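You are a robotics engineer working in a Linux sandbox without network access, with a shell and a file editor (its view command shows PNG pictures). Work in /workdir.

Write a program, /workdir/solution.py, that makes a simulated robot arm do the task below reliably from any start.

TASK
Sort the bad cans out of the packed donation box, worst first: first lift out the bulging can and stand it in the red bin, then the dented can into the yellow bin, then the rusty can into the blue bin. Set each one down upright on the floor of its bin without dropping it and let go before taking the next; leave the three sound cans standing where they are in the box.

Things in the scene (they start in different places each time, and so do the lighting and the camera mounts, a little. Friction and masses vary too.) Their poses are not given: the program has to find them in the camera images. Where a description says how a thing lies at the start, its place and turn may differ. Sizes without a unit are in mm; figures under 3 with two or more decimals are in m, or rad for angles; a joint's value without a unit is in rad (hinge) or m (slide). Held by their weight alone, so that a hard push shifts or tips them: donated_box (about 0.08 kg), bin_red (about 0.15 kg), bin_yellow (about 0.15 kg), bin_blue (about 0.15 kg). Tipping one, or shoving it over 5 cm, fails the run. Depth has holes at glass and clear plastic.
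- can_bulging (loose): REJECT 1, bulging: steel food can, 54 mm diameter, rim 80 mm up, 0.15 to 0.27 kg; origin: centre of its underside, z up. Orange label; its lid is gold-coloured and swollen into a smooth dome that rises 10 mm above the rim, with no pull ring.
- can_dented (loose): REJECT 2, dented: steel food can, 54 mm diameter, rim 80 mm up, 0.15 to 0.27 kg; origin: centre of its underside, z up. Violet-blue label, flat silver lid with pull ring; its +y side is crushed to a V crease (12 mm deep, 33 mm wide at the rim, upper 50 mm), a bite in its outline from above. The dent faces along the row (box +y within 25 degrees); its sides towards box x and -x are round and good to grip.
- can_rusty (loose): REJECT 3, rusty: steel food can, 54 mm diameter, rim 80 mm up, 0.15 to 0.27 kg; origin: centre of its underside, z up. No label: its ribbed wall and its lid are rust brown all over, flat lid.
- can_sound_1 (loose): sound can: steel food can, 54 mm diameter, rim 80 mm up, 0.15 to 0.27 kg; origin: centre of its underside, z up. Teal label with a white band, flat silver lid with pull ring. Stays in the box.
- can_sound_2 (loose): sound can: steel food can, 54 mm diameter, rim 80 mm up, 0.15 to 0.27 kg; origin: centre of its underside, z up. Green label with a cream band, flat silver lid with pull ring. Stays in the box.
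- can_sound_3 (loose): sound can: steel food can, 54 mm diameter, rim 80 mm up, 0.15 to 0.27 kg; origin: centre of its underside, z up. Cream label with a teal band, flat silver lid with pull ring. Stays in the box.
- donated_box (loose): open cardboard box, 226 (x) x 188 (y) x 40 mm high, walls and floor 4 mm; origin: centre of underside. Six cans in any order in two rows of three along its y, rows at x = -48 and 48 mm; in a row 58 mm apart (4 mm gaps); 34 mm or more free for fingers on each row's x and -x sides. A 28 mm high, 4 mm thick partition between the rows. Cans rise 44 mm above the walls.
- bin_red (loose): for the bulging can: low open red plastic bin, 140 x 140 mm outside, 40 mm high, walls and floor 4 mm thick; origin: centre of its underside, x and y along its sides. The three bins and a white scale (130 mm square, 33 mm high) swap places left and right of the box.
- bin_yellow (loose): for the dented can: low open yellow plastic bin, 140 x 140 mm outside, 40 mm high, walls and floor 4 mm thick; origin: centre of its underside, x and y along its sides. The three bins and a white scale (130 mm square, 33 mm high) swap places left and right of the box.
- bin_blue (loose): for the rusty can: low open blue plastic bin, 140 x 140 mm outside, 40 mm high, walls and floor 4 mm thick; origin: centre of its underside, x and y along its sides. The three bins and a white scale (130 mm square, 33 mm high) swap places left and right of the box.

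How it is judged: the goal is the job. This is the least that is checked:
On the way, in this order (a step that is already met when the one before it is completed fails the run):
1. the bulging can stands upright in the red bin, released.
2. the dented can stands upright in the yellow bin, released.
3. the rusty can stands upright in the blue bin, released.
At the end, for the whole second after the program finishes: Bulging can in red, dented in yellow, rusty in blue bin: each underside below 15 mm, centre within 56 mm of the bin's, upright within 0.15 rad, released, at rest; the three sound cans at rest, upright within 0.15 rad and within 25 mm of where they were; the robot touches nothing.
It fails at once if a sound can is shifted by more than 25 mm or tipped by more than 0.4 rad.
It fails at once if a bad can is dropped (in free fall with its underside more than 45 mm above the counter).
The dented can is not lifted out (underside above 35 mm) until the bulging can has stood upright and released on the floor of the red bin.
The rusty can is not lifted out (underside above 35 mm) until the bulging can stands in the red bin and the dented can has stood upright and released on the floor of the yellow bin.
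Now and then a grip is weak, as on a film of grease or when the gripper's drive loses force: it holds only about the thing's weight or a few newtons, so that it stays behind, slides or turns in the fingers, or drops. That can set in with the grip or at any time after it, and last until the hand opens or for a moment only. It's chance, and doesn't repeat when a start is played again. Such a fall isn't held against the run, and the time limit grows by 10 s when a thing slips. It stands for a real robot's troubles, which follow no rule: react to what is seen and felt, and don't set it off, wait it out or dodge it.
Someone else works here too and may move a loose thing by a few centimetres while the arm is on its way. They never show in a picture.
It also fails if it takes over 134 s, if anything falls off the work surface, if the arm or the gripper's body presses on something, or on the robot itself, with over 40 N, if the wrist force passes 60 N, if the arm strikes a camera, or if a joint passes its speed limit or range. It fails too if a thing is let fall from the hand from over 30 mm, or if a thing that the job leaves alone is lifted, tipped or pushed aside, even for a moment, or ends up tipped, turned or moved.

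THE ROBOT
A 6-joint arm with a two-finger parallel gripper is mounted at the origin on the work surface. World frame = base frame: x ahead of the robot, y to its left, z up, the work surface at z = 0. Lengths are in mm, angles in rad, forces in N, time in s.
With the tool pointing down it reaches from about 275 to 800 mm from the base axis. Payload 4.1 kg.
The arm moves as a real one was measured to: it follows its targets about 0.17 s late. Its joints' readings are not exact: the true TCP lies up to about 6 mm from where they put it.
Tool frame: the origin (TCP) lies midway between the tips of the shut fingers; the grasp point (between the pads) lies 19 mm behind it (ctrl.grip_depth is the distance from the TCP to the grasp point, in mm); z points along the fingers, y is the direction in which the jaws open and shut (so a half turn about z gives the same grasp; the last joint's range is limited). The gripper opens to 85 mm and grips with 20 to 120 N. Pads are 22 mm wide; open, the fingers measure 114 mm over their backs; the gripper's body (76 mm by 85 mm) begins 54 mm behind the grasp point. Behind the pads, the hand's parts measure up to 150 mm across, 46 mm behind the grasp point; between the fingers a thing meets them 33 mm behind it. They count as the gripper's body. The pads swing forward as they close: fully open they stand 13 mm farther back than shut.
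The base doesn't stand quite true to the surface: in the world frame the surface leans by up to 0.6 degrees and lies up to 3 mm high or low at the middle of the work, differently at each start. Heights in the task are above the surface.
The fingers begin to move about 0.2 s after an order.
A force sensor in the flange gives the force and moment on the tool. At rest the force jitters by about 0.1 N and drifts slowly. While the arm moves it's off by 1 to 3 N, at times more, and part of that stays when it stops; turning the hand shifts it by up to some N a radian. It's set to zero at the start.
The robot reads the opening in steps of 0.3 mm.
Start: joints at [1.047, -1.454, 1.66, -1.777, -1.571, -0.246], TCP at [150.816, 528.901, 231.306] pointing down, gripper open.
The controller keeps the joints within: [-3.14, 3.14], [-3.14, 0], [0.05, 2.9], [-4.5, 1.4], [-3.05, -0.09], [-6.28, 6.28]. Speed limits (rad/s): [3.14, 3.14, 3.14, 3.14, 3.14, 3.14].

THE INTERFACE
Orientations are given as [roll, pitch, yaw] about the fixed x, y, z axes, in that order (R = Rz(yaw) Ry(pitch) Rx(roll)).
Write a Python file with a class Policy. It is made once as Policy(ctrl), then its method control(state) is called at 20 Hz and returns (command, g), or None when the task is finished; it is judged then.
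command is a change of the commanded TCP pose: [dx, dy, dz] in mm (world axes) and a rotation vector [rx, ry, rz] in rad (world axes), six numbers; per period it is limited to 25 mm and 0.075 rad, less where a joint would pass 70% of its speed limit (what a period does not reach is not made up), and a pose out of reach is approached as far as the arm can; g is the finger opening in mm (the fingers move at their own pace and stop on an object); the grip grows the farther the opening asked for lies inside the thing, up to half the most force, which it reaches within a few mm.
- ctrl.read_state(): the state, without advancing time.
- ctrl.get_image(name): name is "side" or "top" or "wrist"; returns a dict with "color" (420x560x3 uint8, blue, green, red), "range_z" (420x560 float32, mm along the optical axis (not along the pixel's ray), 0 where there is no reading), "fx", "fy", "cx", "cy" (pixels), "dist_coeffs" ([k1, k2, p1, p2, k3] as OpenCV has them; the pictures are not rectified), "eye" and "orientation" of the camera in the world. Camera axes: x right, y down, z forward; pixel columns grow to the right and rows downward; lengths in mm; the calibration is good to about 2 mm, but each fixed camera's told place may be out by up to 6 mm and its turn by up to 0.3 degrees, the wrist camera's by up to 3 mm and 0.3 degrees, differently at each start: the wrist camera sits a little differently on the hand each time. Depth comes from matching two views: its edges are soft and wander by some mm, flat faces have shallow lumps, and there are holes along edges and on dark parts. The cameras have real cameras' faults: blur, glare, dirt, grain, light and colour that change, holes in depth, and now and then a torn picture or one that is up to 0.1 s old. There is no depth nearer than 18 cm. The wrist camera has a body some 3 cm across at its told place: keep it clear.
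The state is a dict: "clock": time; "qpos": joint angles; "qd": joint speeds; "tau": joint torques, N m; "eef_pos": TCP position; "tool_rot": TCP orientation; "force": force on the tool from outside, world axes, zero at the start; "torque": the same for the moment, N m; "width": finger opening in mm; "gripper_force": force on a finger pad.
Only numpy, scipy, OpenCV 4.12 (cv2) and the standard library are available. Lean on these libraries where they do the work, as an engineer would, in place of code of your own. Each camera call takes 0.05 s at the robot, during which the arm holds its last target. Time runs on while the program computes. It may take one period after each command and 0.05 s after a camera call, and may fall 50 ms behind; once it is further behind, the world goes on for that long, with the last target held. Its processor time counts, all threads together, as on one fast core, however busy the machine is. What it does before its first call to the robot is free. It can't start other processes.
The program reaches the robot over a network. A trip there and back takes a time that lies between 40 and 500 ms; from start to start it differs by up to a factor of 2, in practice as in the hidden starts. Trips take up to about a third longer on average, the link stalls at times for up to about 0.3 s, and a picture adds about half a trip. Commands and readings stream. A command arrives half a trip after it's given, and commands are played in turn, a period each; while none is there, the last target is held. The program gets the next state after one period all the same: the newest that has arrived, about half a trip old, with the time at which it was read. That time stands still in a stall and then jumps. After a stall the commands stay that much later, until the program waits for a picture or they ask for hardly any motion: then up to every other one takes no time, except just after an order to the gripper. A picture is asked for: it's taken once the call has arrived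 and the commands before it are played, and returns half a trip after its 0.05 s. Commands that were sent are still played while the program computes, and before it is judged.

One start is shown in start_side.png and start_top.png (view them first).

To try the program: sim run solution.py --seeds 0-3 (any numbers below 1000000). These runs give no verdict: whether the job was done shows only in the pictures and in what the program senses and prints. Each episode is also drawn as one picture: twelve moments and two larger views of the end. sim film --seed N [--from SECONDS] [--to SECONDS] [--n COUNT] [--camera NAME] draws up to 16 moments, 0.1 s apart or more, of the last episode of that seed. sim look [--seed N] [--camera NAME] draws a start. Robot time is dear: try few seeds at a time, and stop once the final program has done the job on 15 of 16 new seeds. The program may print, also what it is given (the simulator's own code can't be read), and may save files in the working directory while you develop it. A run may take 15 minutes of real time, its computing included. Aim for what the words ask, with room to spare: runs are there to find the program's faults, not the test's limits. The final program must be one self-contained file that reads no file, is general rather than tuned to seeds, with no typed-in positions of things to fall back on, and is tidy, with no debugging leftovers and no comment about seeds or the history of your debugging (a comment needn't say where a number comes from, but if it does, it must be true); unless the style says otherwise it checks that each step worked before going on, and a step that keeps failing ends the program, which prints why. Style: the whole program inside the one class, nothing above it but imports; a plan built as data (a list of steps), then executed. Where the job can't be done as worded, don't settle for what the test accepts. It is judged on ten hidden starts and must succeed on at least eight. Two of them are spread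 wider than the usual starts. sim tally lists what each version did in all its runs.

View /workdir/start_side.png

View /workdir/start_top.png

```bash
cd /workdir; ls -la; sim --help; sim run --help; sim film --help; sim look --help; nproc; python3 -c "import cv2,scipy,sys;print(cv2.__version__,scipy.__version__,sys.version)"; python3 -c "import matplotlib"
```

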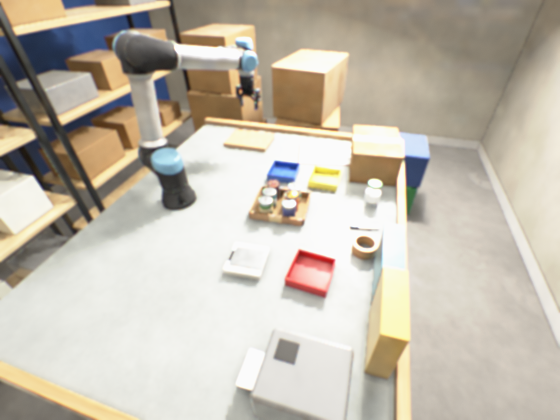

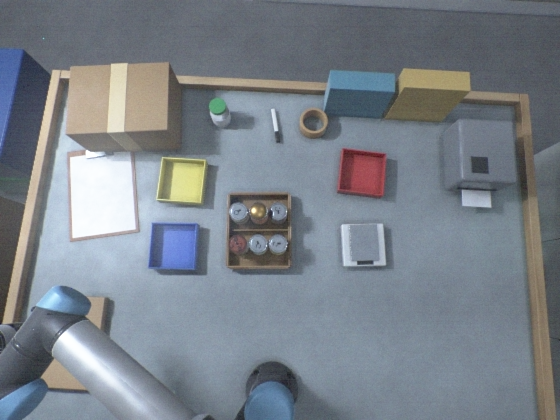

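```text
total 588
drwxr-xr-x  3 agent agent   4096 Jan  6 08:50 .
drwxr-xr-x 23 root  root    4096 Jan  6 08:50 ..
drwxr-xr-x  2 agent agent   4096 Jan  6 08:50 pics
-rw-r--r--  1 agent agent 247322 Jan  1  1970 start_side.png
-rw-r--r--  1 agent agent 336622 Jan  1  1970 start_top.png
usage: sim [-h] {run,look,film,tally} ...

positional arguments:
  {run,look,film,tally}

options:
  -h, --help            show this help message and exit
usage: sim run [-h] [--seeds SEEDS] [--film] program

positional arguments:
  program

options:
  -h, --help     show this help message and exit
  --seeds SEEDS
  --film
usage: sim film [-h] [--seed SEED] [--from START] [--to STOP] [--n N]
                [--camera CAMERA]

options:
  -h, --help       show this help message and exit
  --seed SEED
  --from START
  --to STOP
  --n N
  --camera CAMERA
usage: sim look [-h] [--seed SEED] [--camera CAMERA]

options:
  -h, --help       show this help message and exit
  --seed SEED
  --camera CAMERA
4
4.12.0 1.16.1 3.13.15 (main, Aug  5 2026, 12:25:43) [GCC 15.3.0]
Traceback (most recent call last):
  File "<string>", line 1, in <module>
    import matplotlib
ModuleNotFoundError: No module named 'matplotlib'
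```

```bash
cd /workdir; sim look --seed 1 --camera wrist; sim look --seed 1 --camera top; sim look --seed 2 --camera top;sim look --seed 3 --camera top; ls pics; sim tally
cat > probe.py <<'E'
import numpy as np, pickle
class Policy:
    def __init__(s, ctrl):
        s.c=ctrl
        print([a for a in dir(ctrl) if not a.startswith('_')], ctrl.grip_depth)
        print(ctrl.read_state())
        d={}
        for n in ['top','side','wrist']:
            im=ctrl.get_image(n); d[n]=im
            print(n,{k:v for k,v in im.items() if k not in('color','range_z')}, ctrl.read_state()['clock'])
        pickle.dump(d,open('/workdir/probe.pkl','wb'))
    def control(s,st):
        return None
E
sim run probe.py --seeds 0
```

```text
picture: /workdir/pics/look_1.png
picture: /workdir/pics/look_2.png
picture: /workdir/pics/look_3.png
picture: /workdir/pics/look_4.png
look_1.png
look_2.png
look_3.png
look_4.png
no runs yet
seed 0: ran (2.23 s)
  peaks (forces smoothed over 0.04 s; joint_speed as a share of its limit): {'wrist_N': 0.02, 'joint_speed': 0.0}
  printed:
    ['MotionError', 'get_image', 'grip_depth', 'read_state'] 18.700000000000003
    {'clock': 0.0, 'qpos': array([ 1.046904, -1.4535  ,  1.660008, -1.777296, -1.5708  , -0.246108]), 'qd': array([ 0.00032042, -0.00032374, -0.00110691, -0.00024243, -0.00142694,
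            0.00032961]), 'tau': array([ 4.93887545e-03, -2.82559231e+01, -2.26022352e+01, -2.51984868e+00,
           -8.58172590e-03,  8.68677939e-03]), 'eef_pos': array([150.8115122 , 528.89801776, 231.30185795]), 'tool_rot': array([3.14159112e+00, 8.97079868e-06, 1.29301200e+00]), 'force': array([0., 0., 0.]), 'torque': array([-7.12216829e-05, -1.00211183e-03,  6.06187869e-04]), 'gripper_force': 0.0, 'width': 85.488}
    top {'fx': 379.715, 'fy': 379.2775, 'cx': 279.8675, 'cy': 208.49375, 'dist_coeffs': array([-0.05389,  0.05909, -0.00084,  0.00067, -0.01916]), 'eye': array([ 276.35147525,  -24.69826004, 1157.69447094]), 'orientation': array([-2.93221481,  0.00777236, -1.59631813])} 0.2167
    side {'fx': 292.25, 'fy': 292.25, 'cx': 284.25, 'cy': 210.75, 'dist_coeffs': array([-0.0207,  0.    ,  0.    ,  0.    ,  0.    ]), 'eye': array([ 748.50753116, -853.09292247,  776.10158112]), 'orientation': array([-2.27492534, -0.00877172,  0.28102931])} 0.5333
    wrist {'fx': 343.84, 'fy': 342.88625, 'cx': 272.96375, 'cy': 211.69625, 'dist_coeffs': array([-0.05149,  0.05464, -0.00058,  0.00043, -0.01781]), 'eye': array([188.09170229, 595.6939705 , 373.93296525]), 'orientation': array([ 2.84785051e+00, -1.17659428e-03, -2.77986582e-01])} 0.825
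1 run
```

View /workdir/pics/look_1.png

View /workdir/pics/look_2.png

View /workdir/pics/look_3.png

View /workdir/pics/look_4.png

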